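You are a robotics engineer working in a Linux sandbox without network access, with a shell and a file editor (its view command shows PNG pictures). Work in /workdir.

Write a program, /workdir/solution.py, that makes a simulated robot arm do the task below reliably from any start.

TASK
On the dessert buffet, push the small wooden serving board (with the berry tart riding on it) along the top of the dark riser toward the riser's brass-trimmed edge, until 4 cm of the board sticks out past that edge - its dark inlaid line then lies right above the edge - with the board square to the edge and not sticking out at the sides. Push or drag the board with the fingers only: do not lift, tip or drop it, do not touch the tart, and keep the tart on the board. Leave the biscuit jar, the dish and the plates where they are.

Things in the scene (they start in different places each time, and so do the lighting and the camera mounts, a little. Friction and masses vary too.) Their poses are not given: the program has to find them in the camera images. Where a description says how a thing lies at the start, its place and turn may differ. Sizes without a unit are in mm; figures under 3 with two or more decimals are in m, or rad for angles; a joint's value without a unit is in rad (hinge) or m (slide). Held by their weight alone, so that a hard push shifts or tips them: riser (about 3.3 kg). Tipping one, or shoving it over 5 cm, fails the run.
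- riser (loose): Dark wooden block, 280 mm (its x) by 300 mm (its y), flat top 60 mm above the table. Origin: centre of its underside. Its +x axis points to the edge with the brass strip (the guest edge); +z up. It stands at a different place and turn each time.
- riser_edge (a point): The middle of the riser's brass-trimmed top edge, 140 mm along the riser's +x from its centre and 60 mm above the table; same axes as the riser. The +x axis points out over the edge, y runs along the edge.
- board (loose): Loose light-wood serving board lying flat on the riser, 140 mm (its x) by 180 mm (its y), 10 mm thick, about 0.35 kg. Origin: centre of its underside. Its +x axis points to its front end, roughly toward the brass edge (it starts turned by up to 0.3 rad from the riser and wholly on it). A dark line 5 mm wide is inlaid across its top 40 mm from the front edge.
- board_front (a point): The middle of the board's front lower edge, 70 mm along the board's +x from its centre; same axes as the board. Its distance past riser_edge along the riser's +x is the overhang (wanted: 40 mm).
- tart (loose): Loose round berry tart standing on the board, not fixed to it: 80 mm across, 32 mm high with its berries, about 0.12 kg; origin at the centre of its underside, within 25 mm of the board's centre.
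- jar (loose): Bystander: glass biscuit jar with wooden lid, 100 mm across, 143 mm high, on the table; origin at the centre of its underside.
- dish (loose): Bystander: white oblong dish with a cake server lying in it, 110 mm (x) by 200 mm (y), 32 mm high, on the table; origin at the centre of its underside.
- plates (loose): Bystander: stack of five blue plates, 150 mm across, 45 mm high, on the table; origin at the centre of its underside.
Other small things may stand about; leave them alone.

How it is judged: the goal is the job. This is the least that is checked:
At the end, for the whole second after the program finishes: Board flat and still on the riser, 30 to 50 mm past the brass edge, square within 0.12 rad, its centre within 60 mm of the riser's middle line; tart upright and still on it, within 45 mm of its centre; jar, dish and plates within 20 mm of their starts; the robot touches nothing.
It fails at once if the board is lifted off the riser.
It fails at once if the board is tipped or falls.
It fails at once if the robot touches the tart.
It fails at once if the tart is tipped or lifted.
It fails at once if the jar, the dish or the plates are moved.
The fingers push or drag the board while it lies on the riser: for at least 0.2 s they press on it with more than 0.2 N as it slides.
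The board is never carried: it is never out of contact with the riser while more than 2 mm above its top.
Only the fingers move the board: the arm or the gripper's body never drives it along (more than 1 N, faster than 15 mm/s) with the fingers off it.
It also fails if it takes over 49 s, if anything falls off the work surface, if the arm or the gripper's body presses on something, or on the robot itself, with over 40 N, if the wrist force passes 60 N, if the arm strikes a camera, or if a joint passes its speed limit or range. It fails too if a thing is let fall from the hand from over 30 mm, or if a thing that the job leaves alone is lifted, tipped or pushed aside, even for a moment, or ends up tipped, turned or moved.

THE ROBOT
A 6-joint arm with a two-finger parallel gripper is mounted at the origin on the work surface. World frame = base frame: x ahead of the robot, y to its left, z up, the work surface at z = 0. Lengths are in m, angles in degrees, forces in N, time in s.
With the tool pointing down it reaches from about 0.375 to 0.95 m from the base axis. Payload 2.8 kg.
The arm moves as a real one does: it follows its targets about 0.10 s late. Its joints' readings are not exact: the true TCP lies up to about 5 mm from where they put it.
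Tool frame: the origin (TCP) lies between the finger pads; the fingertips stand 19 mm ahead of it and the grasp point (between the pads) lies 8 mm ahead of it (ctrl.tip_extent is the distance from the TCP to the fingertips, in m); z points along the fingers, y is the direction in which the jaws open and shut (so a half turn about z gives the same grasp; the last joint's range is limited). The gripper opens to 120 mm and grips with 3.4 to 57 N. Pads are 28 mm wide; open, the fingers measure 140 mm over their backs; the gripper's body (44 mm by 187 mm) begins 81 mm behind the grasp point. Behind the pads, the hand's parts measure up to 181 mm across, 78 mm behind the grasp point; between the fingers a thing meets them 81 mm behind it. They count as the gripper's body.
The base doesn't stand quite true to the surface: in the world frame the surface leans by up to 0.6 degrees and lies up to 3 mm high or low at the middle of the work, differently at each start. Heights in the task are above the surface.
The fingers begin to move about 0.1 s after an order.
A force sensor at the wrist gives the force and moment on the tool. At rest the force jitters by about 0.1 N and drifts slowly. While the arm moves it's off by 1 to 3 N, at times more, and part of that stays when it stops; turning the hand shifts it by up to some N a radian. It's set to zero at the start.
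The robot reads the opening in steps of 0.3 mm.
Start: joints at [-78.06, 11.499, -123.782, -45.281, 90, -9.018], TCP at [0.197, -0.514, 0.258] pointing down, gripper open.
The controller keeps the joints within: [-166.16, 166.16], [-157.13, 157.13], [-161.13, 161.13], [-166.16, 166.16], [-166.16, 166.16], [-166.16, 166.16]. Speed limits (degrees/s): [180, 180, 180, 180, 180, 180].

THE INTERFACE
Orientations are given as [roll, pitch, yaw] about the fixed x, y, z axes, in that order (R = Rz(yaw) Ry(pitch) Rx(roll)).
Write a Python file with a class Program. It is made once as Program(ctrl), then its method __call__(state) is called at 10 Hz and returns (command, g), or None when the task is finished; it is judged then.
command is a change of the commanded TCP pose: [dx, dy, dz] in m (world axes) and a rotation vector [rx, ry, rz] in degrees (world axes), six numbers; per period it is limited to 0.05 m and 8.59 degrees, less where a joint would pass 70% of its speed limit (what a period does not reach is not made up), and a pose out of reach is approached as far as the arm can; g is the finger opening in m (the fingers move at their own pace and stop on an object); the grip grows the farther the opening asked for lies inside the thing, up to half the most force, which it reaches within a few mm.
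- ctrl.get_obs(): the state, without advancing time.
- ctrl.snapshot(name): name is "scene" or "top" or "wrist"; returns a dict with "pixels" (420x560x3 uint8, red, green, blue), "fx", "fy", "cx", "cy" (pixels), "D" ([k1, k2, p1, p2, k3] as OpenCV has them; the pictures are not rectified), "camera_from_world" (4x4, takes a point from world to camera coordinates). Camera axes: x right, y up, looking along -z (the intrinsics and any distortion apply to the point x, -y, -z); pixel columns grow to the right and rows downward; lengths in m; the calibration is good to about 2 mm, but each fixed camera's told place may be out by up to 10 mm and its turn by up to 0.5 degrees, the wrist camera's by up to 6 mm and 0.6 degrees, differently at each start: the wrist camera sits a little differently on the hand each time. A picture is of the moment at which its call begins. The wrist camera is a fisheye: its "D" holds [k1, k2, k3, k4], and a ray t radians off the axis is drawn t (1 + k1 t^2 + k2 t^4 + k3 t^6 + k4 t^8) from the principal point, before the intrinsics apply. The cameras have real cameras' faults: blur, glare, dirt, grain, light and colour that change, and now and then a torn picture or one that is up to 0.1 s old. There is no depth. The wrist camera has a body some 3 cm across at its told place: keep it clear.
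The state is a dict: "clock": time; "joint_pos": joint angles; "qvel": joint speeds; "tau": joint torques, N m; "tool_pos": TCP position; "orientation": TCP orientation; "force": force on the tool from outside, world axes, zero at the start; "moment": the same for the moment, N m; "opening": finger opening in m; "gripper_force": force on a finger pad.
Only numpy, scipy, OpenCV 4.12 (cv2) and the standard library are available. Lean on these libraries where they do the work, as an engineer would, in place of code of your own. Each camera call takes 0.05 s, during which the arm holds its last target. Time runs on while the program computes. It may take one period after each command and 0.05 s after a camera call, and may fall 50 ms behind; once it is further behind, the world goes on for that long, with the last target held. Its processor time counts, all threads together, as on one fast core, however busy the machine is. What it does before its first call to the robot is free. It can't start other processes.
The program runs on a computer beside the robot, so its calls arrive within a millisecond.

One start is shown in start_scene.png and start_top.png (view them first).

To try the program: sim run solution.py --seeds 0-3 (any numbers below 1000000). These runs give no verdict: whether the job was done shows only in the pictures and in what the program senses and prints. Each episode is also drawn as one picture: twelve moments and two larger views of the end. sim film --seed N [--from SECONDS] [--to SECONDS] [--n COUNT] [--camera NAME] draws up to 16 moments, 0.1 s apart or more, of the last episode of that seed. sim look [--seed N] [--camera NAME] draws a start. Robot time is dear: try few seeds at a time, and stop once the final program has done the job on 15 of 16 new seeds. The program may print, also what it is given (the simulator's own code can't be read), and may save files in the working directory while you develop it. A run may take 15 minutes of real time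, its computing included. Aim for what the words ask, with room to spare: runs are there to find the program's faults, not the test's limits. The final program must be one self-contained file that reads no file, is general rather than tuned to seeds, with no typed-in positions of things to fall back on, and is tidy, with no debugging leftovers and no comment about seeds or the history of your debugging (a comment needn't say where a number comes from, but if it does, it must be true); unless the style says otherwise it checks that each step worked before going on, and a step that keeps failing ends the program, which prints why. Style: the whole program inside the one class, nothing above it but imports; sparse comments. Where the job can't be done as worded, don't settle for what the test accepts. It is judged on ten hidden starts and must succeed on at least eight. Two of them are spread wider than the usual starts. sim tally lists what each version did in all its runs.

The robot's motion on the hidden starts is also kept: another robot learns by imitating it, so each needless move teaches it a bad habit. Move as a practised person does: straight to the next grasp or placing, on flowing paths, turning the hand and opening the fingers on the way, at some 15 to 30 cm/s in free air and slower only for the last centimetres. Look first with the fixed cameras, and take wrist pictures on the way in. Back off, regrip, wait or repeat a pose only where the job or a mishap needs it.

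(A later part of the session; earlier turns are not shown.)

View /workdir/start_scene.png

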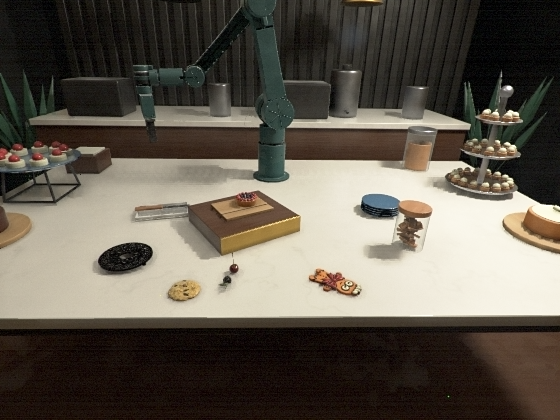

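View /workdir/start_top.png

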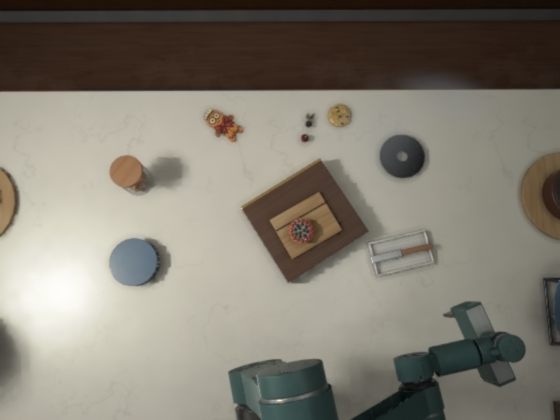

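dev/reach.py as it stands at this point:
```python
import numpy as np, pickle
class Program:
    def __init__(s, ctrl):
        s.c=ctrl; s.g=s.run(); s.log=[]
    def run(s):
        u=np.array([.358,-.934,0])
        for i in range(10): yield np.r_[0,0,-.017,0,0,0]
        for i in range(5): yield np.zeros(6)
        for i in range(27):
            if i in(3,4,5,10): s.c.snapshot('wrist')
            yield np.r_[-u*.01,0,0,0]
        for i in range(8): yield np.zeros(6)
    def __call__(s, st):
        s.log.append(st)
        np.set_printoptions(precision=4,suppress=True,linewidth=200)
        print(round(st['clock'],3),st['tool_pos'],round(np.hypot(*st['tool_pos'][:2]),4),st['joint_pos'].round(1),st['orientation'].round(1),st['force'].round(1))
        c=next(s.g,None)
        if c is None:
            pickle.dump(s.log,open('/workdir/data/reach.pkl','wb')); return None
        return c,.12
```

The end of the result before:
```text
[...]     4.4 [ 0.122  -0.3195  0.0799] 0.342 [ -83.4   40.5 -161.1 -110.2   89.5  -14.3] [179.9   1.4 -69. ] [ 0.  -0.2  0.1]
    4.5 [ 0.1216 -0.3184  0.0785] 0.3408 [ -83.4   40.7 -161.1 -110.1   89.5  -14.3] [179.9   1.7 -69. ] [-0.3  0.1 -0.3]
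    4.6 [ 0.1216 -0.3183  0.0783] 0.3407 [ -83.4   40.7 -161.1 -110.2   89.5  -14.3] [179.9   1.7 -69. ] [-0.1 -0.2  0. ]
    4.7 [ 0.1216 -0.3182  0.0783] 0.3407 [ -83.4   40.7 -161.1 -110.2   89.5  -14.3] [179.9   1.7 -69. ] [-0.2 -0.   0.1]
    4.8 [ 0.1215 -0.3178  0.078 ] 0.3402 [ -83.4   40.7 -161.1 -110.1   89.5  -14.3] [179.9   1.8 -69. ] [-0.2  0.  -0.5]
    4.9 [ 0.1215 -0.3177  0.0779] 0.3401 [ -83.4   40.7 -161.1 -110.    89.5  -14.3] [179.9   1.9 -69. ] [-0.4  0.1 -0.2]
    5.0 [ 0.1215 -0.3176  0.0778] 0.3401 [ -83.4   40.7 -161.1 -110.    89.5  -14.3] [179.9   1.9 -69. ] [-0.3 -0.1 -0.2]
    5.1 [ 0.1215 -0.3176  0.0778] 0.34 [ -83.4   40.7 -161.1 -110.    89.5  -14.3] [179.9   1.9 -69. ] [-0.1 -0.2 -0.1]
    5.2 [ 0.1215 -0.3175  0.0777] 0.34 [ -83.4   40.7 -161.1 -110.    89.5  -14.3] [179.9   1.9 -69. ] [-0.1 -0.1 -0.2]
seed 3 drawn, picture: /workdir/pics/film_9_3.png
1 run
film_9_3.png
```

```bash
cd /workdir; cat > dev/kin.py <<'E'
import pickle,numpy as np
np.set_printoptions(precision=4,suppress=True,linewidth=200)
L=pickle.load(open('data/reach.pkl','rb'))
q=np.radians([s['joint_pos'] for s in L]);p=np.array([s['tool_pos'] for s in L])
r=p[:,0]*np.cos(q[:,0])+p[:,1]*np.sin(q[:,0]); d=-p[:,0]*np.sin(q[:,0])+p[:,1]*np.cos(q[:,0])
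a=q[:,1];b=a-q[:,2];c=b+q[:,3]+np.pi/2
o=np.ones_like(a)
A=np.r_[np.c_[np.sin(a),np.sin(b),np.sin(c),np.cos(c),0*o,o],np.c_[np.cos(a),np.cos(b),np.cos(c),-np.sin(c),o,0*o]]
x,*_=np.linalg.lstsq(A[:42].tolist()+A[len(a):len(a)+42].tolist(),np.r_[r[:42],p[:42,2]],rcond=None);print(x,np.abs(A@x-np.r_[r,p[:,2]]).max(),d[:3])
E
python3 dev/kin.py
cat >> dev/per.py <<'E'

    def edges(self, shot, riser, board, top):
        """Sample points (frame, point, inward normal, height above the riser, colour weights) on the edges in view."""
        eye = np.linalg.inv(shot["camera_from_world"])[:3, 3]
        rows = []
        for frame, pose, half, upper, lower in ((0, riser, self.RISER, 0.0, -self.RISER_HEIGHT),
                                                (1, board, self.BOARD, self.BOARD_HEIGHT, 0.0)):
            for side, out in enumerate(np.array([[1, 0], [-1, 0], [0, 1], [0, -1]])):
                along = np.abs(out[::-1])
                face_seen = (self.local(pose, eye[:2]) - out * half) @ out > 0
                for t in np.arange(0.008 - half @ along, half @ along - 0.007, 0.004 if frame else 0.006):
                    rows.append([frame, side, *(out * half + t * along), *-out, lower if face_seen else upper])
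        for sign in (1, -1):
            x = self.BOARD[0] - self.OVERHANG + sign * self.LINE_WIDTH / 2
            rows += [[1, 4, x, y, sign, 0, self.BOARD_HEIGHT] for y in np.arange(-0.084, 0.085, 0.006)]
        return np.array(rows)
E
```

```text
[ 0.4193  0.369   0.2211 -0.1999  0.3299  0.0001] 7.113909011507991e-06 [0.0862 0.0862 0.0862]
```

```bash
cd /workdir; cat > solution.py <<'E'
import cv2
import numpy as np
from scipy.ndimage import gaussian_filter1d
from scipy.optimize import least_squares
from scipy.spatial.transform import Rotation


class Program:
    """Pushes the board's rear edge with both open fingers, steering by the wrist camera.

    Planar poses are [x, y, yaw]. The hand is [x, y, z, yaw, lean] at the TCP.
    """

    RISER = np.array([0.140, 0.150])  # half sizes
    BOARD = np.array([0.070, 0.090])
    RISER_HEIGHT = 0.060
    BOARD_HEIGHT = 0.010
    LINE_WIDTH = 0.005
    OVERHANG = 0.040

    OPENING = 0.120
    FINGER_HALF_WIDTH = 0.014
    GAP = 0.012  # fingers to board on the way down
    CLEARANCE = 0.003  # fingertips to riser while pushing
    MIN_RADIUS = 0.362
    WRIST_HEIGHT = 0.22
    PERIOD = 0.1
    LAG = 0.105

    class Failure(Exception):
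        pass

    def __init__(self, ctrl):
        cv2.setNumThreads(1)
        self.ctrl = ctrl
        self.steps = self.run()

    def __call__(self, state):
        self.state = state
        try:
            return next(self.steps), self.OPENING
        except StopIteration:
            return None
        except self.Failure as why:
            print("Stopped:", why)
            return None

    # Geometry

    @staticmethod
    def rot(a):
        return np.array([[np.cos(a), -np.sin(a)], [np.sin(a), np.cos(a)]])

    @staticmethod
    def wrap(a):
        return (a + np.pi) % (2 * np.pi) - np.pi

    def place(self, pose, points):
        return points @ self.rot(pose[2]).T + pose[:2]

    def local(self, pose, points):
        return (points - pose[:2]) @ self.rot(pose[2])

    def compose(self, a, b):
        return np.r_[self.place(a, np.asarray(b)[:2]), a[2] + b[2]]

    def relative(self, a, b):
        return np.r_[self.local(a, b[:2]), self.wrap(b[2] - a[2])]

    # Vision

    def look(self, name):
        state = self.ctrl.get_obs()
        shot = dict(self.ctrl.snapshot(name), name=name, tcp=state["tool_pos"])
        shot["tool"] = Rotation.from_euler("xyz", state["orientation"], degrees=True).as_matrix()
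        shot["eye"] = np.linalg.inv(shot["camera_from_world"])[:3, 3]
        shot["image"] = shot["pixels"].astype(np.float32)
        return shot

    def sample(self, shot, xy, z):
        """Colours seen at a 2-D array of world points; NaN outside the picture."""
        T = shot["camera_from_world"]
        p = xy @ T[:3, :2].T + np.multiply.outer(z, T[:3, 2]) + T[:3, 3]
        x, y, depth = p[..., 0], -p[..., 1], -p[..., 2]
        if shot["name"] == "wrist":
            r = np.hypot(x, y) + 1e-9
            t = np.arctan2(r, depth)
            s = t * np.polyval([*shot["D"][3::-1], 1], t * t) / r
            x, y = x * s, y * s
        else:
            k1, k2, p1, p2, k3 = shot["D"]
            x, y = x / depth, y / depth
            r2 = x * x + y * y
            s = np.polyval([k3, k2, k1, 1], r2)
            x, y = (x * s + 2 * p1 * x * y + p2 * (r2 + 2 * x * x),
                    y * s + 2 * p2 * x * y + p1 * (r2 + 2 * y * y))
        uv = np.stack([shot["fx"] * x + shot["cx"], shot["fy"] * y + shot["cy"]], -1)
        colours = cv2.remap(shot["image"], uv.astype(np.float32), None, cv2.INTER_LINEAR,
                            borderValue=(np.nan,) * 3)
        if shot["name"] == "wrist":
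            colours[self.behind_hand(shot, p)] = np.nan
        return colours

    def behind_hand(self, shot, camera_points):
        rays = camera_points @ (shot["camera_from_world"][:3, :3] @ shot["tool"])
        eye = (shot["eye"] - shot["tcp"]) @ shot["tool"]
        at_tips = eye + rays * (self.ctrl.tip_extent - eye[2]) / rays[..., 2:]
        x, y = at_tips[..., 0], at_tips[..., 1]
        return (x < -0.050) | ((x < 0.020) & (np.abs(y) > 0.050))

    def search(self, shot, centre, reach, z, half, yaws, weights, cell=0.004):
        """Best pose of a rectangle in which weights . log(colour) is higher than around it."""
        n = int((reach + np.hypot(*half)) / cell) + 3
        axis = np.arange(-n, n + 1) * cell
        grid = np.stack(np.meshgrid(axis, axis), -1)
        level = np.log(self.sample(shot, grid + centre, z) + 8) @ np.float32(weights)
        level = cv2.GaussianBlur(level, (3, 3), 0)
        a, b = np.rint(half / cell).astype(int)
        best_score, best = -np.inf, None
        for yaw in yaws:
            turn = cv2.getRotationMatrix2D((n, n), np.degrees(yaw), 1)
            turned = cv2.warpAffine(level, turn, level.shape, borderValue=np.nan)
            gx, gy = (np.clip(np.nan_to_num(cv2.Sobel(turned, -1, *d, ksize=1)), -0.3, 0.3)
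                      for d in ((1, 0), (0, 1)))
            gx, gy = cv2.blur(gx, (1, 2 * b - 1)), cv2.blur(gy, (2 * a - 1, 1))
            sides = [gx[b:-b, :-2 * a], -gx[b:-b, 2 * a:], gy[:-2 * b, a:-a], -gy[2 * b:, a:-a]]
            _, score, _, (i, j) = cv2.minMaxLoc(sum(sides) + 2 * np.minimum.reduce(sides))
            if score > best_score:
                best_score, best = score, self.compose(np.r_[centre, yaw], [*grid[j + b, i + a], 0])
        return best

    def outline(self, shot, pose, half, upper, lower, spacing):
        """Rows [x, y, inward normal, height, side] along a box's silhouette: front, rear, left, right."""
        rows = []
        for side, out in enumerate(np.array([[1, 0], [-1, 0], [0, 1], [0, -1]])):
            along = np.abs(out[::-1])
            face_seen = (self.local(pose, shot["eye"][:2]) - out * half) @ out > 0
            end = half @ along - 0.008
            rows += [[*(out * half + t * along), *-out, lower if face_seen else upper, side]
                     for t in np.linspace(-end, end, int(2 * end / spacing))]
        return np.array(rows)

    def fit(self, shot, pose, z, rows, weights, windows, spread):
        """Fits a pose and the riser's top height z to the edges in rows.

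        spread holds the prior's deviations. Returns pose, z and the agreeing points per side.
        """
        prior = np.r_[pose, z]
        guess = prior
        eye = shot["eye"]
        pixel = (eye[2] - z) / shot["fx"]
        for window in windows:
            offsets = np.arange(-window - 2 * pixel, window + 2 * pixel, pixel / 2)
            points, normals = self.place(guess, rows[:, :2]), rows[:, 2:4] @ self.rot(guess[2]).T
            heights = guess[3] + rows[:, 4]
            colours = self.sample(shot, points[:, None] + offsets[:, None] * normals[:, None], heights[:, None])
            slope = gaussian_filter1d(colours @ np.float32(weights), 2, order=1, axis=1, truncate=2.5)
            slope = np.nan_to_num(slope, nan=-1e3)
            k = 1 + slope[:, 1:-1].argmax(1)
            before, peak, after = (slope[np.arange(len(k)), k + i] for i in (-1, 0, 1))
            ok = (peak > 0.6) & (peak >= np.maximum(before, after)) & (np.minimum(before, after) > 0)
            if ok.sum() < 10:
                return pose, z, np.zeros(5, int)
            ok &= peak > 0.3 * np.median(peak[ok])
            found = offsets[k] + pixel / 4 * (before - after) / (before - 2 * peak + after - 1e-6)
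            rays = ((points + found[:, None] * normals - eye[:2]) / (heights - eye[2])[:, None])[ok]
            used = rows[ok]
            scale = max(window / 6, 0.0007)

            def misses(p):
                hits = eye[:2] + rays * (p[3] + used[:, 4:5] - eye[2])
                return ((self.local(p, hits) - used[:, :2]) * used[:, 2:4]).sum(1)

            guess = least_squares(lambda p: np.r_[np.arcsinh(misses(p) / scale), (p - prior) / spread],
                                  guess, loss="soft_l1", x_scale=spread, max_nfev=12).x
        agree = np.abs(misses(guess)) < max(0.0015, 0.7 * pixel)
        return guess[:3], guess[3], np.bincount(used[agree, 5].astype(int), minlength=5)

    def fit_board(self, shot, board, riser, z, windows, z_spread=0.005):
        rows = self.outline(shot, board, self.BOARD, self.BOARD_HEIGHT, 0, 0.004)
        on_riser = self.local(riser, self.place(board, rows[:, :2]))[:, 0] < self.RISER[0] - 0.015
        rows = rows[on_riser]
        if shot["name"] == "wrist":
            line = [[self.BOARD[0] - self.OVERHANG + s * self.LINE_WIDTH / 2, y, s, 0, self.BOARD_HEIGHT, 4]
                    for s in (-1, 1) for y in np.linspace(-0.084, 0.084, 30)]
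            rows = np.r_[rows, line]
        return self.fit(shot, board, z, rows, (0.6, 0.4, 0), windows, [0.02, 0.02, 0.05, z_spread])

    def fit_riser(self, shot, riser, board, z, windows, spread=0.005):
        rows = self.outline(shot, riser, self.RISER, 0, -self.RISER_HEIGHT, 0.004)
        beside = np.abs(self.local(board, self.place(riser, rows[:, :2]))) > self.BOARD + 0.016
        riser, _, support = self.fit(shot, riser, z, rows[beside.any(1)], (0.5, 0, -1), windows,
                                     [spread, spread, 5 * spread, 1e-5])
        return riser, support

    def survey(self):
        """Finds board and riser in the top picture."""
        z = self.RISER_HEIGHT
        for _ in range(4):
            shot = self.look("top")
            board = self.search(shot, np.array([0.55, 0.0]), 0.40, z + self.BOARD_HEIGHT, self.BOARD,
                                np.radians(np.arange(-90, 90, 4)), (0.5, 0.5, 0))
            riser = self.search(shot, board[:2], 0.10, z, self.RISER,
                                board[2] + np.radians(np.arange(-26, 27, 2)), (1, 0, -2))
            if self.brass(shot, riser + [0, 0, np.pi]) > self.brass(shot, riser):
                board[2], riser[2] = self.wrap(board[2] + np.pi), self.wrap(riser[2] + np.pi)
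            board, _, board_support = self.fit_board(shot, board, riser, z, (0.008, 0.004), 1e-5)
            riser, riser_support = self.fit_riser(shot, riser, board, z, (0.010, 0.005))
            inside = self.relative(riser, board)
            if (min(np.sort(board_support[:4])[1], np.sort(riser_support[:4])[1]) >= 15
                    and (np.abs(inside) < [0.08, 0.07, 0.45]).all()):
                self.board, self.riser, self.top = board, riser, z
                return
        raise self.Failure("board and riser not found in the top picture")

    def brass(self, shot, riser):
        """How much lighter the strip along the +x edge is than the wood behind it."""
        grid = np.stack(np.meshgrid(self.RISER[0] - np.arange(0.002, 0.03, 0.002), np.linspace(-0.13, 0.13, 40)), -1)
        colours = self.sample(shot, self.place(riser, grid), self.RISER_HEIGHT)
        yellow = np.nanmedian(colours @ np.float32([0, 1, -1]), 0)
        return yellow[:5].max() - np.median(yellow[7:])
E
cat > dev/t2.py <<'E'
import sys;sys.path.insert(0,'.')
from solution import *
import pickle,time
np.set_printoptions(precision=4,suppress=True,linewidth=200)
class C:
    tip_extent=.019
    def __init__(s,d):s.d=d;s.n=0
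    def get_obs(s):return s.d['st']
    def snapshot(s,n): s.n+=1;return s.d[n]
for k in range(8):
    d=pickle.load(open(f'data/g{k}.pkl','rb'))
    p=Program(C(d));t=time.time();p.survey();t=time.time()-t
    s=p.look('top')
    print(k,p.ctrl.n,p.riser,p.relative(p.riser,p.board),round(t,3),p.brass(s,p.riser),p.brass(s,p.riser+[0,0,np.pi]),p.fit_board(s,p.board,p.riser,.06,(.004,),1e-5)[2],p.fit_riser(s,p.riser,p.board,.06,(.005,))[1])
E
python3 dev/t2.py
```

```text
Traceback (most recent call last):
  File "/workdir/dev/t2.py", line 12, in <module>
    p=Program(C(d));t=time.time();p.survey();t=time.time()-t
  File "/workdir/solution.py", line 36, in __init__
    self.steps = self.run()
                 ^^^^^^^^
AttributeError: 'Program' object has no attribute 'run'
```

```bash
cd /workdir; cat >> solution.py <<'E'

    def sight(self):
        """Corrects the pose of board and riser, as one piece, from a wrist picture."""
        shot = self.look("wrist")
        board = self.board
        if not self.sighted:
            board = self.search(shot, board[:2], 0.035, self.top + self.BOARD_HEIGHT, self.BOARD,
                                [board[2]], (0.5, 0.5, 0))
        board, top, support = self.fit_board(shot, board, self.riser, self.top, (0.008, 0.003))
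        change = self.relative(self.board, board)
        if support[1] >= 10 and support[2:4].min() >= 8 and (np.abs(change) < [0.04, 0.04, 0.06]).all():
            self.riser = self.compose(board, self.relative(self.board, self.riser))
            self.board, self.top, self.sighted = board, top, True

    # Motion

    def tool_pose(self, hand):
        """TCP pose for a hand pose; close to the base the hand leans forward to stay in reach."""
        radius = np.hypot(*self.place(hand[[0, 1, 3]], np.array([-self.FINGER_HALF_WIDTH, 0])))
        outward = max(np.cos(hand[3] - np.arctan2(hand[1], hand[0])), 0.5)
        lean = np.clip((self.MIN_RADIUS - radius) / (self.WRIST_HEIGHT * outward), 0, 0.3)
        turn = Rotation.from_euler("xyz", [np.pi, lean, hand[3]])
        return hand[:3] - turn.apply(self.fingertip), turn

    def measured_hand(self, state):
        turn = Rotation.from_euler("xyz", state["orientation"], degrees=True)
        return np.r_[state["tool_pos"] + turn.apply(self.fingertip), np.radians(state["orientation"][2])]

    def step(self, hand, hold_height=False):
        """The command that takes the target to hand; hold_height trims out the arm's sag."""
        if hold_height:
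            self.trim = np.clip(self.trim + 0.5 * (self.hand[2] - self.measured_hand(self.state)[2]), -0.008, 0.008)
        self.hand = np.array(hand)
        position, turn = self.tool_pose(self.hand + [0, 0, self.trim, 0])
        command = np.r_[position - self.target[0], (turn * self.target[1].inv()).as_rotvec(degrees=True)]
        self.target = position, turn
        return command

    def behind_board(self):
        x, y, yaw = self.compose(self.board, [-self.BOARD[0] - self.GAP, 0, 0])
        return np.array([x, y, self.top + self.BOARD_HEIGHT + 0.003, yaw])

    def approach(self):
        """Swings round the base above the bystanders and curves down behind the board."""
        def polar(hand):
            return np.array([np.hypot(*hand[:2]), np.arctan2(hand[1], hand[0]), *hand[2:]])

        def path(u):
            across = 1 - (1 - u) ** 3
            r, a, z, yaw = (start + (polar(goal) - start) * np.array([across, across, u ** 3, across]).T).T
            return np.array([r * np.cos(a), r * np.sin(a), z, yaw]).T

        start, goal = polar(self.hand), self.behind_board()
        us = np.linspace(0, 1, 200)
        arc = np.r_[0, np.linalg.norm(np.diff(path(us)[:, :3], axis=0), axis=1).cumsum()]
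        looks = [0.11, 0.06, 0.025]
        left, speed = arc[-1], 0.0
        while left > 0:
            if looks and left < looks[0]:
                looks.pop(0)
                self.sight()
            goal += np.clip(self.behind_board() - goal, -0.005, 0.005)
            speed = min(0.28, speed + 0.07, np.sqrt(0.02 ** 2 + 2 * 0.22 * max(left - 0.004, 0)))
            left -= speed * self.PERIOD
            yield self.step(path(np.interp(arc[-1] - left, arc, us)))

    def touch_down(self):
        rest = self.state["force"][2]
        while self.state["force"][2] - rest < 4:
            if self.hand[2] < self.top - 0.015:
                raise self.Failure("no riser under the fingers")
            yield self.step(self.hand - [0, 0, 0.002, 0])
        self.floor = self.measured_hand(self.state)[2]

    def push(self):
        hand = np.r_[self.hand[:2], self.floor + self.CLEARANCE, self.hand[3]]
        yield self.step(hand)
        self.sight()
        self.riser, support = self.fit_riser(self.look("wrist"), self.riser, self.board, self.top, (0.006, 0.003), 0.002)
        yield self.step(hand)
        held = np.array([self.BOARD[0], 0, 0])
        goal = self.RISER[0] + self.OVERHANG - self.BOARD[0]
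        speed, gone, n = 0, 0, 0
        while True:
            x, y, yaw = self.relative(self.riser, self.compose(self.hand[[0, 1, 3]], held))
            left = goal - x
            if left < 0.0005:
                break
            speed = min(0.07, speed + 0.02, np.sqrt(2 * 0.06 * left))
            ds = min(speed * self.PERIOD, left)
            heading = yaw
            if gone > self.GAP:
                yaw -= yaw * ds / max(left - 0.03, 0.02)
                heading = yaw + np.clip(np.arctan2(-y, max(left - 0.01, 0.04)) - yaw, -0.2, 0.2)
            gone += ds
            board = self.compose(self.riser, [x + ds * np.cos(heading), y + ds * np.sin(heading), yaw])
            hx, hy, hyaw = self.compose(board, self.relative(held, np.zeros(3)))
            n += 1
            if n % 3 == 0:
                self.look("wrist")
            yield self.step([hx, hy, self.floor + self.CLEARANCE, hyaw], True)
        for _ in range(3):
            yield self.step(self.hand, True)
        self.look("wrist")

    def retreat(self):
        start = self.hand
        for u in np.linspace(0, 1, 9)[1:]:
            ease = u * u * (3 - 2 * u)
            x, y = self.place(start[[0, 1, 3]], np.array([-0.02 * (1 - (1 - ease) ** 3), 0]))
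            yield self.step([x, y, start[2] + 0.07 * ease ** 2, start[3]])
        yield self.step(self.hand)
        self.look("wrist")

    def run(self):
        self.fingertip = np.array([self.FINGER_HALF_WIDTH, 0, self.ctrl.tip_extent])
        self.hand, self.trim, self.sighted = self.measured_hand(self.state), 0.0, False
        self.target = self.tool_pose(self.hand)
        self.survey()
        yield from self.approach()
        yield from self.touch_down()
        yield from self.push()
        yield from self.retreat()
E
python3 dev/t2.py
cat > dev/tail.py <<'E'

import pickle as _pk
_Base = Program
class Program(_Base):
    def __init__(s, ctrl):
        super().__init__(ctrl); s.L=[]; s.S=[]; s.F=[]
    def look(s, name):
        sh=super().look(name)
        s.S.append(dict({k:v for k,v in sh.items() if k!='image'}, t=s.ctrl.get_obs()['clock'], st=s.state, **{k:np.copy(getattr(s,k)) for k in('board','riser','top','hand') if hasattr(s,k)}))
        return sh
    def fit(s, shot, pose, z, rows, weights, windows, spread):
        r=super().fit(shot,pose,z,rows,weights,windows,spread)
        s.F.append((len(s.S)-1,'R' if weights[2] else 'B',np.copy(pose),z,r))
        return r
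    def __call__(s, st):
        r=super().__call__(st)
        s.L.append(dict(st=st,hand=s.hand.copy(),meas=s.measured_hand(st),trim=s.trim,ph=getattr(getattr(s.steps,'gi_yieldfrom',None),'__name__','-')))
        if r is None:
            ex={n:s.ctrl.snapshot(n) for n in('top','scene','wrist')}
            key='%.3f_%.3f'%tuple(s.S[1]['riser'][:2]) if len(s.S)>1 and 'riser' in s.S[1] else 'fail%d'%s.S[0]['pixels'].sum()
            print('key',key)
            _pk.dump(dict(L=s.L,S=s.S,F=s.F,ex=ex,riser=getattr(s,'riser',None),board=getattr(s,'board',None),top=getattr(s,'top',None),floor=getattr(s,'floor',None)),open('/workdir/data/r_%s.pkl'%key,'wb'))
        return r
E
cat > dev/go.sh <<'E'
cd /workdir; cat solution.py dev/tail.py > dev/rec.py; sim run dev/rec.py --seeds $1 | tee dev/last.txt
python3 - <<'P'
import re,os
seed=None
for l in open('/workdir/dev/last.txt'):
    m=re.match(r'seed (\d+):',l)
    if m: seed=m[1]
    m=re.search(r'key (\S+)',l)
    if m: os.replace(f'/workdir/data/r_{m[1]}.pkl',f'/workdir/data/s{seed}.pkl')
P
E
cat > dev/show.py <<'E'
import pickle,sys,cv2,numpy as np
np.set_printoptions(precision=4,suppress=True,linewidth=200)
d=pickle.load(open(f'data/s{sys.argv[1]}.pkl','rb'))
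for l in d['L']:
    if l['hand'][2]<.2: print('%.2f'%l['st']['clock'],l['ph'][:6],(l['hand'][:3]*1e3).round(1),(l['meas'][:3]*1e3).round(1),'%.1f'%(l['trim']*1e3),l['st']['force'].round(1),l['st']['orientation'].round(1))
for f in d['F']: print(f[0],'%.2f'%d['S'][f[0]]['t'],f[1],f[2],*f[4])
print(d['floor'])
ims=[s['pixels'][...,::-1] for s in d['S'][1:]]
if len(ims)>12: ims=[ims[int(i)] for i in np.linspace(0,len(ims)-1,12).round()]
while len(ims)%3: ims.append(ims[0]*0)
cv2.imwrite('dev/o.png',np.vstack([np.hstack(ims[i:i+3]) for i in range(0,len(ims),3)]))
E
```

```text
0 2 [0.5758 0.0532 0.1164] [-0.0374 -0.0027 -0.2036] 0.167 10.818359 -3.0722656 [40 40 31 31  0] [70 15 66 66  0]
1 2 [ 0.4596 -0.1042 -0.575 ] [-0.0167  0.0114 -0.2692] 0.146 14.113281 0.66503906 [40 40 31 31  0] [ 5 70 66 63  0]
2 2 [ 0.5407 -0.018   0.6257] [-0.0271 -0.0052 -0.0519] 0.14 12.65918 -0.203125 [40 40 31 31  0] [46 59 66 66  0]
3 2 [ 0.6129  0.0079 -0.6843] [-0.0092  0.0214  0.1397] 0.148 25.013184 0.87158203 [40 40 30 31  0] [13 70 66 65  0]
4 2 [ 0.4625  0.097  -0.3066] [-0.0381 -0.0049 -0.2727] 0.146 13.088867 -0.49609375 [40 40 31 31  0] [70 61 66 66  0]
5 2 [ 0.5163  0.0101 -0.5924] [-0.0172 -0.0047 -0.196 ] 0.152 18.207031 1.0927734 [40 40 31 31  0] [51 70 66 64  0]
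6 2 [ 0.5754  0.0606 -0.3786] [-0.0294  0.0193  0.1892] 0.155 14.492676 -0.080566406 [40 40 31 31  0] [43 64 66 66  0]
7 2 [ 0.549  -0.0075 -0.1729] [-0.003   0.0073 -0.1025] 0.152 11.637695 -0.34472656 [40 40 31 31  0] [68 70 66 66  0]
```

```bash
cd /workdir; bash dev/go.sh 0; python3 dev/show.py 0
```

View /workdir/dev/o.png

```text
seed 0: ran (11.15 s, 0.1 s of it while the program computed)
  peaks (forces smoothed over 0.04 s; joint_speed as a share of its limit): {'wrist_N': 15.8, 'joint_speed': 0.18}
  printed:
    key 0.613_0.008
seed 0 drawn, picture: /workdir/pics/film_10_0.png
1 run
2.75 approa [553.   36.8 191. ] [557.3 -16.7 220.1] 0.0 [ 0.2  1.2 -0.7] [-179.9   -0.3  -35.5]
2.85 approa [551.5  54.3 175.4] [557.4   9.8 212.1] 0.0 [-0.3 -0.8  1.8] [-179.8   -0.3  -34.1]
2.95 approa [545.4  68.  159.3] [556.5  32.6 200.6] 0.0 [-0.2  0.7  1.7] [-179.8   -0.3  -32.9]
3.10 approa [539.7  72.9 143.9] [553.2  51.3 182.3] 0.0 [-0.  -1.   1.7] [-179.9   -0.2  -32. ]
3.20 approa [539.2  74.9 128.4] [549.2  62.6 169.1] 0.0 [-1.5  0.   0.3] [-179.8   -0.3  -31.3]
3.30 approa [538.6  75.3 113.7] [543.4  68.  152.5] 0.0 [-1.6 -0.2  0.2] [-179.9   -0.2  -30.9]
3.45 approa [538.5  75.6 102.4] [542.1  70.1 135.1] 0.0 [-1.9 -0.1  2. ] [-179.9   -0.1  -30.8]
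3.55 approa [538.6  75.5  93.4] [542.8  70.2 123.3] 0.0 [-0.6 -1.2 -1. ] [-179.9   -0.3  -30.8]
3.70 approa [538.6  75.5  86.9] [541.5  70.6 109.7] 0.0 [-1.5 -0.3  1.2] [-179.9   -0.1  -30.8]
3.80 approa [538.6  75.5  83. ] [541.7  70.3 102. ] 0.0 [-0.5 -0.9  0.7] [-179.9   -0.2  -30.9]
3.90 approa [538.6  75.5  81.1] [540.2  70.3  94.1] 0.0 [-0.8 -0.9 -0.6] [180.   -0.  -30.9]
4.00 approa [538.6  75.5  80.3] [540.   70.4  90.1] 0.0 [-1.5  0.   0.2] [180.    0.  -30.9]
4.10 touch_ [538.6  75.5  78.3] [540.   70.5  88.3] 0.0 [-0.9 -0.2  0.4] [-180.    -0.   -30.9]
4.20 touch_ [538.6  75.5  76.3] [540.2  70.5  87.5] 0.0 [-0.8 -0.3  1. ] [-180.    -0.1  -30.9]
4.30 touch_ [538.6  75.5  74.3] [540.   70.4  85.5] 0.0 [-0.8 -0.4  0.7] [-180.    -0.1  -30.9]
4.40 touch_ [538.6  75.5  72.3] [539.8  70.4  83.3] 0.0 [-1.4 -0.2  0.5] [-180.    -0.   -30.9]
4.50 touch_ [538.6  75.5  70.3] [539.7  70.4  81.1] 0.0 [-0.9 -0.3  0.4] [-180.    -0.   -30.9]
4.60 touch_ [538.6  75.5  68.3] [539.6  70.4  79.1] 0.0 [-0.8 -0.1  0.5] [-180.     0.   -30.9]
4.70 touch_ [538.6  75.5  66.3] [539.5  70.5  77. ] 0.0 [-1.2 -0.8  0.7] [180.    0.  -30.9]
4.80 touch_ [538.6  75.5  64.3] [539.3  70.8  74.9] 0.0 [-1.2 -0.5  0.3] [180.    0.  -30.9]
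4.90 touch_ [538.6  75.5  62.3] [539.2  70.8  72.9] 0.0 [-0.8 -0.5  0.6] [180.    0.  -30.9]
5.00 touch_ [538.6  75.5  60.3] [539.   70.8  70.8] 0.0 [-0.8 -0.5  0.5] [180.    0.  -30.9]
5.10 touch_ [538.6  75.5  58.3] [538.9  70.8  68.7] 0.0 [-1.4 -0.2  0.1] [180.    0.1 -30.9]
5.20 touch_ [538.6  75.5  56.3] [538.7  70.8  66.6] 0.0 [-1.1 -0.8  0.3] [180.    0.1 -30.9]
5.30 push [538.6  75.5  68.3] [538.7  70.8  65.3] 0.0 [-10.   -2.8  12.4] [-180.    -0.   -30.8]
5.40 push [538.6  75.5  68.3] [539.5  71.2  65.3] 0.0 [0.  1.1 1.7] [-179.9   -0.1  -30.9]
5.60 push [540.3  74.5  68.3] [539.3  70.8  73.6] -2.6 [-1.6 -0.2  0.1] [-180.     0.   -30.9]
5.70 push [543.7  72.4  68.3] [539.5  70.7  73.9] -5.4 [-0.5 -0.6  0.8] [180.    0.  -30.9]
5.80 push [548.9  69.3  68.3] [539.7  70.9  73.3] -7.9 [-1.3 -0.3  1.1] [180.    0.  -30.9]
5.95 push [554.9  65.7  68.3] [544.4  69.3  70.4] -8.0 [-0.9  0.1  1.1] [180.    0.  -30.8]
6.05 push [560.4  61.7  68.3] [550.4  65.5  68.6] -8.0 [-1.2 -0.2  0.6] [-179.9   -0.1  -30.8]
6.15 push [565.9  57.6  68.3] [556.6  61.9  68.1] -7.9 [-2.6  1.5  2.7] [-179.8   -0.1  -31. ]
6.30 push [571.4  53.4  68.3] [562.7  56.9  67.8] -7.6 [-4.1  1.2  3.2] [-179.9   -0.   -31.5]
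6.40 push [576.8  49.1  68.3] [567.3  52.9  67.5] -7.2 [-2.3  0.8  0.7] [-179.9    0.   -32.3]
6.50 push [582.1  44.8  68.3] [572.7  48.4  67.5] -6.8 [-3.   0.7  0.2] [-179.9    0.1  -33. ]
6.65 push [587.4  40.4  68.3] [578.5  43.4  67.8] -6.5 [-2.8  1.1  1.6] [180.    0.1 -33.8]
6.75 push [592.7  36.   68.3] [583.   39.4  67.9] -6.3 [-1.8  0.  -0.5] [179.9   0.1 -34.4]
6.85 push [597.8  31.4  68.3] [588.7  35.   68.4] -6.4 [-0.8  0.5  0.2] [180.    0.1 -35.1]
7.00 push [603.   26.9  68.3] [594.7  30.2  69. ] -6.7 [-3.3  1.4  2.4] [-180.     0.   -35.9]
7.10 push [608.1  22.2  68.3] [599.4  26.4  69. ] -7.1 [-1.8  1.3  1.6] [-180.     0.   -36.5]
7.20 push [612.9  17.3  68.3] [604.9  21.7  68.9] -7.3 [-2.6  1.3  2.5] [-179.9   -0.   -37.2]
7.35 push [617.4  12.5  68.3] [610.2  16.4  68.4] -7.4 [-2.9  1.9  3.6] [-180.    -0.   -37.9]
7.45 push [621.3   8.1  68.3] [614.3  12.1  67.9] -7.2 [-2.1  2.   1.5] [-180.     0.   -38.3]
7.55 push [624.9   4.1  68.3] [618.7   7.2  67.9] -7.0 [-1.3  1.6  1.8] [-180.     0.   -38.7]
7.70 push [628.1   0.7  68.3] [622.7   2.2  67.9] -6.7 [-3.2  1.6  2.3] [180.    0.  -38.9]
7.80 push [630.9  -2.3  68.3] [625.7  -1.1  67.9] -6.5 [-1.4  1.3  0.5] [180.    0.1 -38.9]
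7.90 push [633.3  -4.7  68.3] [628.8  -4.7  68. ] -6.4 [-1.5  1.3  0.1] [179.9   0.1 -38.9]
8.05 push [635.2  -6.7  68.3] [632.   -8.   68.4] -6.4 [-2.4  1.   0. ] [179.9   0.  -39. ]
8.15 push [636.7  -8.2  68.3] [634.  -10.   68.5] -6.5 [-2.1  0.3 -0.7] [179.9   0.  -39. ]
8.25 push [637.7  -9.2  68.3] [636.2 -12.   68.7] -6.7 [-1.5  0.2 -0.5] [180.  -0. -39.]
8.40 push [637.7  -9.2  68.3] [637.9 -13.6  68.7] -6.9 [-2.3  0.5  0.7] [180.  -0. -39.]
8.50 push [637.7  -9.2  68.3] [638.7 -14.3  68.7] -7.1 [-1.5  0.6  0.3] [180.  -0. -39.]
8.60 push [637.7  -9.2  68.3] [638.9 -14.4  68.7] -7.3 [-2.4  0.6  2. ] [180.   -0.1 -39. ]
8.70 retrea [635.8  -7.6  68.5] [639.  -14.4  68.6] -7.3 [-1.8  0.4  1.9] [180.   -0.1 -39. ]
8.85 retrea [631.5  -4.1  70. ] [638.7 -14.6  68.1] -7.3 [-1.  -0.1  0.2] [179.9  -0.  -39. ]
8.95 retrea [627.1  -0.6  75.3] [638.4 -14.5  68. ] -7.3 [-0.5 -0.6  0.9] [179.9  -0.  -39. ]
9.05 retrea [624.1   1.8  85.8] [630.9 -12.7  65.7] -7.3 [-2.  -1.4 -0.8] [179.6   0.5 -39.2]
9.15 retrea [622.7   3.  101. ] [627.3  -8.3  73.2] -7.3 [-0.6 -0.1 -0.2] [179.8   0.2 -39.1]
9.25 retrea [622.2   3.4 118.2] [626.7  -5.2  87.4] -7.3 [-0.7 -0.1  0.5] [-179.9   -0.2  -39.1]
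9.35 retrea [622.2   3.4 132.4] [625.3  -3.7 102.8] -7.3 [-0.5 -0.2 -0. ] [-179.9   -0.3  -39. ]
9.45 retrea [622.2   3.4 138.3] [625.1  -3.3 120. ] -7.3 [-0.4 -0.1  2. ] [-179.9   -0.4  -39. ]
9.55 retrea [622.2   3.4 138.3] [623.7  -3.  132.8] -7.3 [-0.5 -0.2  1. ] [-179.9   -0.3  -39. ]
9.65 - [622.2   3.4 138.3] [621.9  -2.3 137.2] -7.3 [-0.7 -0.6  1. ] [-180.    -0.1  -39. ]
0 0.05 B [ 0.6181  0.03   -0.5236] [ 0.6193  0.0303 -0.5447] 0.06000023222533489 [40 40 30 31  0]
0 0.05 R [ 0.6057  0.009  -0.6981] [ 0.6129  0.0079 -0.6841] 0.06000094130034135 [15 70 66 65  0]
1 3.00 B [ 0.6091  0.0365 -0.5447] [ 0.6095  0.0341 -0.5362] 0.06895614638242367 [40 40 30 31 51]
2 3.35 B [ 0.6095  0.0341 -0.5362] [ 0.6089  0.0337 -0.5379] 0.06737580469110142 [ 5 40 29 31 47]
3 3.60 B [ 0.6089  0.0337 -0.5379] [ 0.6089  0.0334 -0.5397] 0.06730550651401337 [ 0 39 29 28 45]
4 5.45 B [ 0.6089  0.0334 -0.5397] [ 0.6095  0.033  -0.5468] 0.06773653914713801 [ 0 22 22 23 25]
5 5.50 R [ 0.603   0.0106 -0.6862] [ 0.6044  0.0129 -0.6823] 0.06773620344869094 [ 0 24  0 32  0]
0.0653286111115006
```

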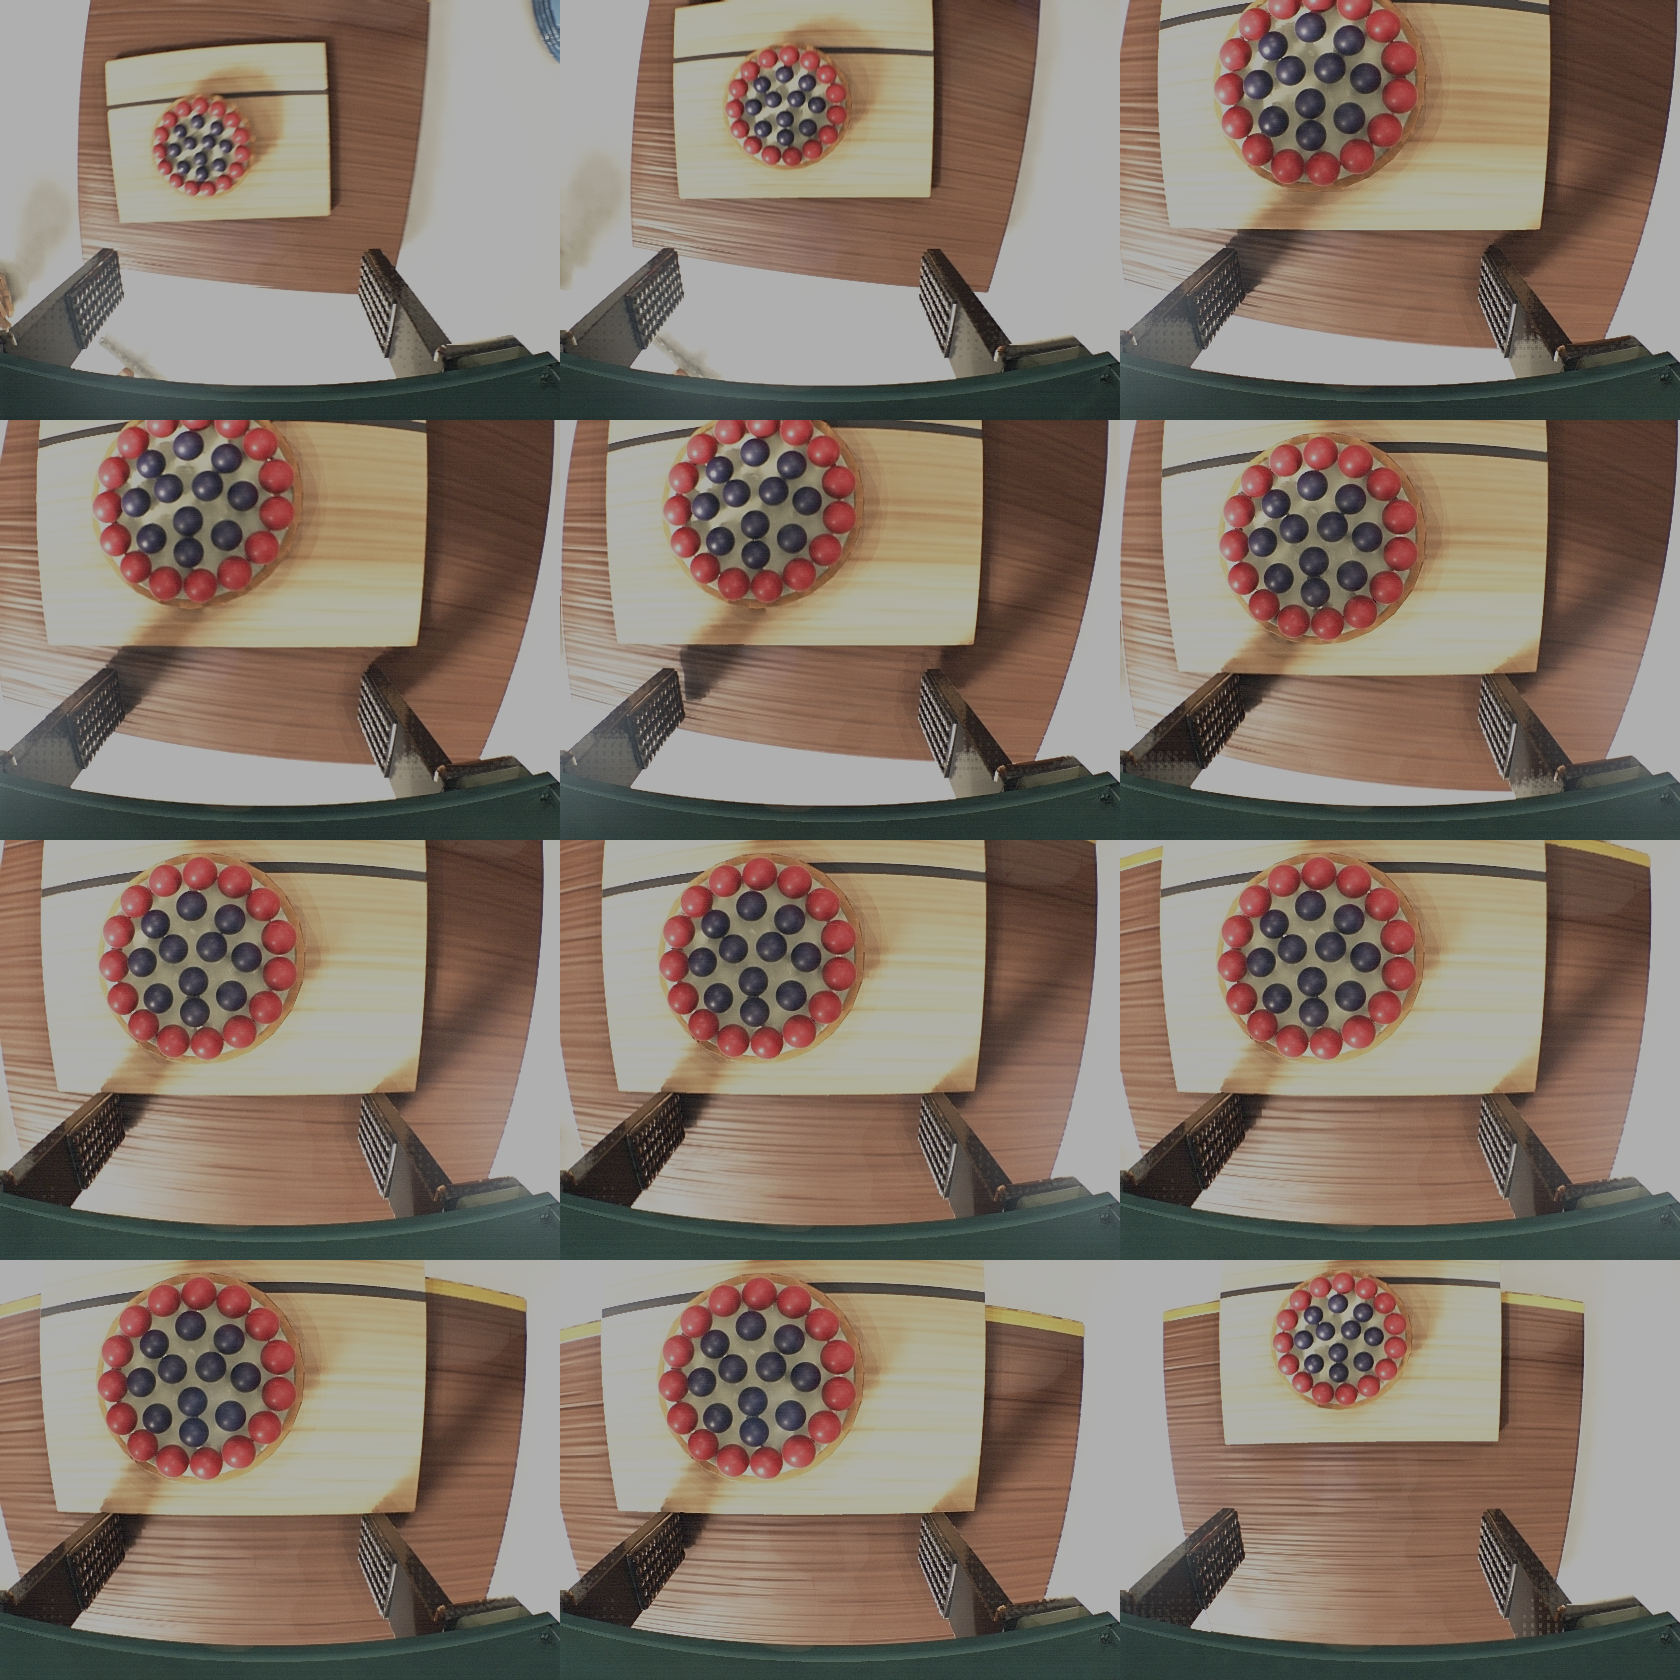

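```bash
cd /workdir; python3 - <<'E'
import pickle,numpy as np
np.set_printoptions(precision=4,suppress=True,linewidth=200)
d=pickle.load(open('data/s0.pkl','rb'))
for l in d['L'][:30]:
    print('%.2f'%l['st']['clock'],(l['hand'][:3]*1e3).round(1),(l['meas'][:3]*1e3).round(1),l['st']['tool_pos'],l['st']['orientation'].round(2),l['st']['force'].round(1))
for k in range(8):
    s=pickle.load(open(f'data/g{k}.pkl','rb'))['st'];print(s['tool_pos'],s['orientation'],s['joint_pos'])
E
```

View /workdir/pics/film_10_0.png

```text
0.00 [ 207.2 -519.1  231.5] [ 200.7 -521.7  231.5] [ 0.1958 -0.509   0.2508] [-179.85    0.94  -69.04] [0. 0. 0.]
0.25 [ 220.1 -513.7  231.5] [ 200.9 -522.2  232.2] [ 0.196  -0.5094  0.2514] [-179.9     0.85  -69.02] [-1.  -0.7  0.9]
0.35 [ 239.2 -504.9  231.5] [ 207.1 -519.2  231.5] [ 0.2021 -0.5065  0.2508] [-179.89    0.94  -68.74] [-1.1  1.2  0.9]
0.45 [ 264.1 -492.1  231.5] [ 221.1 -513.9  232. ] [ 0.2159 -0.5012  0.2513] [-179.91    0.88  -67.98] [-0.5 -0.4  1.2]
0.55 [ 288.4 -478.1  231.5] [ 240.9 -505.4  232.9] [ 0.2355 -0.4928  0.2521] [-179.93    0.78  -66.85] [-1.  -0.3 -0.7]
0.65 [ 311.9 -462.9  231.5] [ 265.3 -492.8  232.9] [ 0.2596 -0.4804  0.2521] [-179.93    0.78  -65.42] [-0.6  1.2  0.5]
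0.75 [ 334.6 -446.5  231.5] [ 289.6 -479.   233.3] [ 0.2836 -0.4667  0.2524] [-179.95    0.75  -63.97] [-2.3 -1.5  1.3]
0.85 [ 356.4 -429.   231.4] [ 313.1 -464.1  233.6] [ 0.3068 -0.4519  0.2528] [-179.97    0.72  -62.54] [ 0.1 -1.7  0.8]
0.95 [ 377.4 -410.5  231.4] [ 335.8 -447.9  233.8] [ 0.3291 -0.4358  0.2529] [-179.99    0.7   -61.11] [-0.9 -1.3 -0.5]
1.05 [ 397.4 -390.9  231.3] [ 357.6 -430.6  234. ] [ 0.3507 -0.4187  0.2532] [179.99   0.67 -59.69] [-0.3  0.   1. ]
1.15 [ 416.4 -370.3  231.1] [ 378.8 -412.6  234.6] [ 0.3715 -0.4009  0.2537] [179.98   0.57 -58.27] [ 0.5 -0.2  0.6]
1.25 [ 434.3 -348.8  231. ] [ 398.8 -393.3  234.7] [ 0.3913 -0.3817  0.2538] [179.97   0.54 -56.84] [-0.7 -0.1  0.5]
1.35 [ 451.1 -326.4  230.7] [ 418. -373.  235.] [ 0.4101 -0.3616  0.2541] [179.96   0.48 -55.42] [-1.   1.  -1.4]
1.45 [ 466.8 -303.2  230.4] [ 436.1 -351.8  235.3] [ 0.4279 -0.3406  0.2544] [179.95   0.43 -54.  ] [-0.5 -1.7  0.4]
1.55 [ 481.3 -279.3  230.1] [ 453.1 -329.8  235.5] [ 0.4447 -0.3187  0.2546] [179.95   0.38 -52.57] [-0.6  0.7  0.9]
1.65 [ 494.6 -254.7  229.6] [ 469.1 -306.9  235.7] [ 0.4604 -0.296   0.2548] [179.95   0.31 -51.15] [-0.2  0.6  1.9]
1.75 [ 506.6 -229.4  229. ] [ 483.7 -283.   235.6] [ 0.4747 -0.2723  0.2547] [179.95   0.27 -49.72] [-0.7  0.7  0.2]
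1.85 [ 517.3 -203.5  228.2] [ 496.7 -258.1  235.2] [ 0.4875 -0.2477  0.2542] [179.94   0.28 -48.3 ] [ 0.3 -0.7 -0.2]
1.95 [ 526.7 -177.2  227.2] [ 508.8 -232.9  235. ] [ 0.4993 -0.2227  0.2541] [179.95   0.22 -46.87] [ 1.2 -0.4 -0.2]
2.05 [ 534.8 -150.4  226. ] [ 519.6 -207.   234.9] [ 0.5098 -0.1971  0.2539] [179.96   0.16 -45.44] [1.1 0.1 0.8]
2.15 [ 541.5 -123.3  224.3] [ 529.  -180.7  234.8] [ 0.519  -0.171   0.2538] [179.98   0.07 -44.02] [-1.4  0.5 -0.1]
2.25 [546.8 -95.8 222.2] [ 537.2 -153.9  234.7] [ 0.5269 -0.1445  0.2537] [-179.98   -0.05  -42.59] [ 0.1 -0.4  1.6]
2.35 [550.7 -68.3 219.4] [ 544.3 -126.8  234.4] [ 0.5337 -0.1176  0.2534] [-179.92   -0.21  -41.16] [-0.4  0.   0.3]
2.45 [553.3 -40.6 215.6] [549.4 -99.4 232.2] [ 0.5386 -0.0904  0.2511] [-179.92   -0.19  -39.74] [-0.9  0.8  0. ]
2.55 [554.4 -13.2 210.3] [553.4 -71.8 229.4] [ 0.5423 -0.0631  0.2483] [-179.91   -0.2   -38.32] [-0.9 -0.2  0.6]
2.65 [554.2  13.6 202.4] [556.  -44.1 225.5] [ 0.5447 -0.0357  0.2445] [-179.9    -0.22  -36.9 ] [-0.3 -0.4  1. ]
2.75 [553.   36.8 191. ] [557.3 -16.7 220.1] [ 0.5458 -0.0085  0.239 ] [-179.87   -0.25  -35.5 ] [ 0.2  1.2 -0.7]
2.85 [551.5  54.3 175.4] [557.4   9.8 212.1] [0.5457 0.0176 0.231 ] [-179.84   -0.28  -34.13] [-0.3 -0.8  1.8]
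2.95 [545.4  68.  159.3] [556.5  32.6 200.6] [0.5446 0.0402 0.2195] [-179.8    -0.31  -32.95] [-0.2  0.7  1.7]
3.10 [539.7  72.9 143.9] [553.2  51.3 182.3] [0.5412 0.0588 0.2013] [-179.95   -0.19  -31.99] [-0.  -1.   1.7]
[ 0.1966 -0.5125  0.2564] [-179.9521    0.2795  -69.0365] [ -78.055    11.5031 -123.7959  -45.0154   90.0035   -9.0184]
[ 0.1958 -0.509   0.2508] [-179.8502    0.9394  -69.0384] [ -78.0578   11.7855 -124.1705  -45.0048   90.0006   -9.0182]
[ 0.1958 -0.5095  0.2535] [-179.9006    0.6472  -69.0451] [ -78.0639   11.5138 -124.1576  -45.0166   89.9967   -9.0183]
[ 0.1958 -0.509   0.2508] [-179.8509    0.9387  -69.0393] [ -78.0591   11.7857 -124.1701  -45.0053   90.0001   -9.0185]
[ 0.1965 -0.5125  0.2564] [-179.9547    0.2792  -69.0386] [ -78.0572   11.503  -123.7958  -45.016    90.001    -9.0185]
[ 0.1957 -0.509   0.2508] [-179.853     0.9385  -69.0432] [ -78.0627   11.7876 -124.1681  -45.0057   89.9981   -9.0183]
[ 0.1959 -0.5094  0.2534] [-179.8961    0.6493  -69.0384] [ -78.0574   11.5139 -124.1599  -45.0163   90.0008   -9.0184]
[ 0.1957 -0.509   0.2508] [-179.8532    0.9387  -69.043 ] [ -78.0624   11.7864 -124.1693  -45.0056   89.9978   -9.0183]
```

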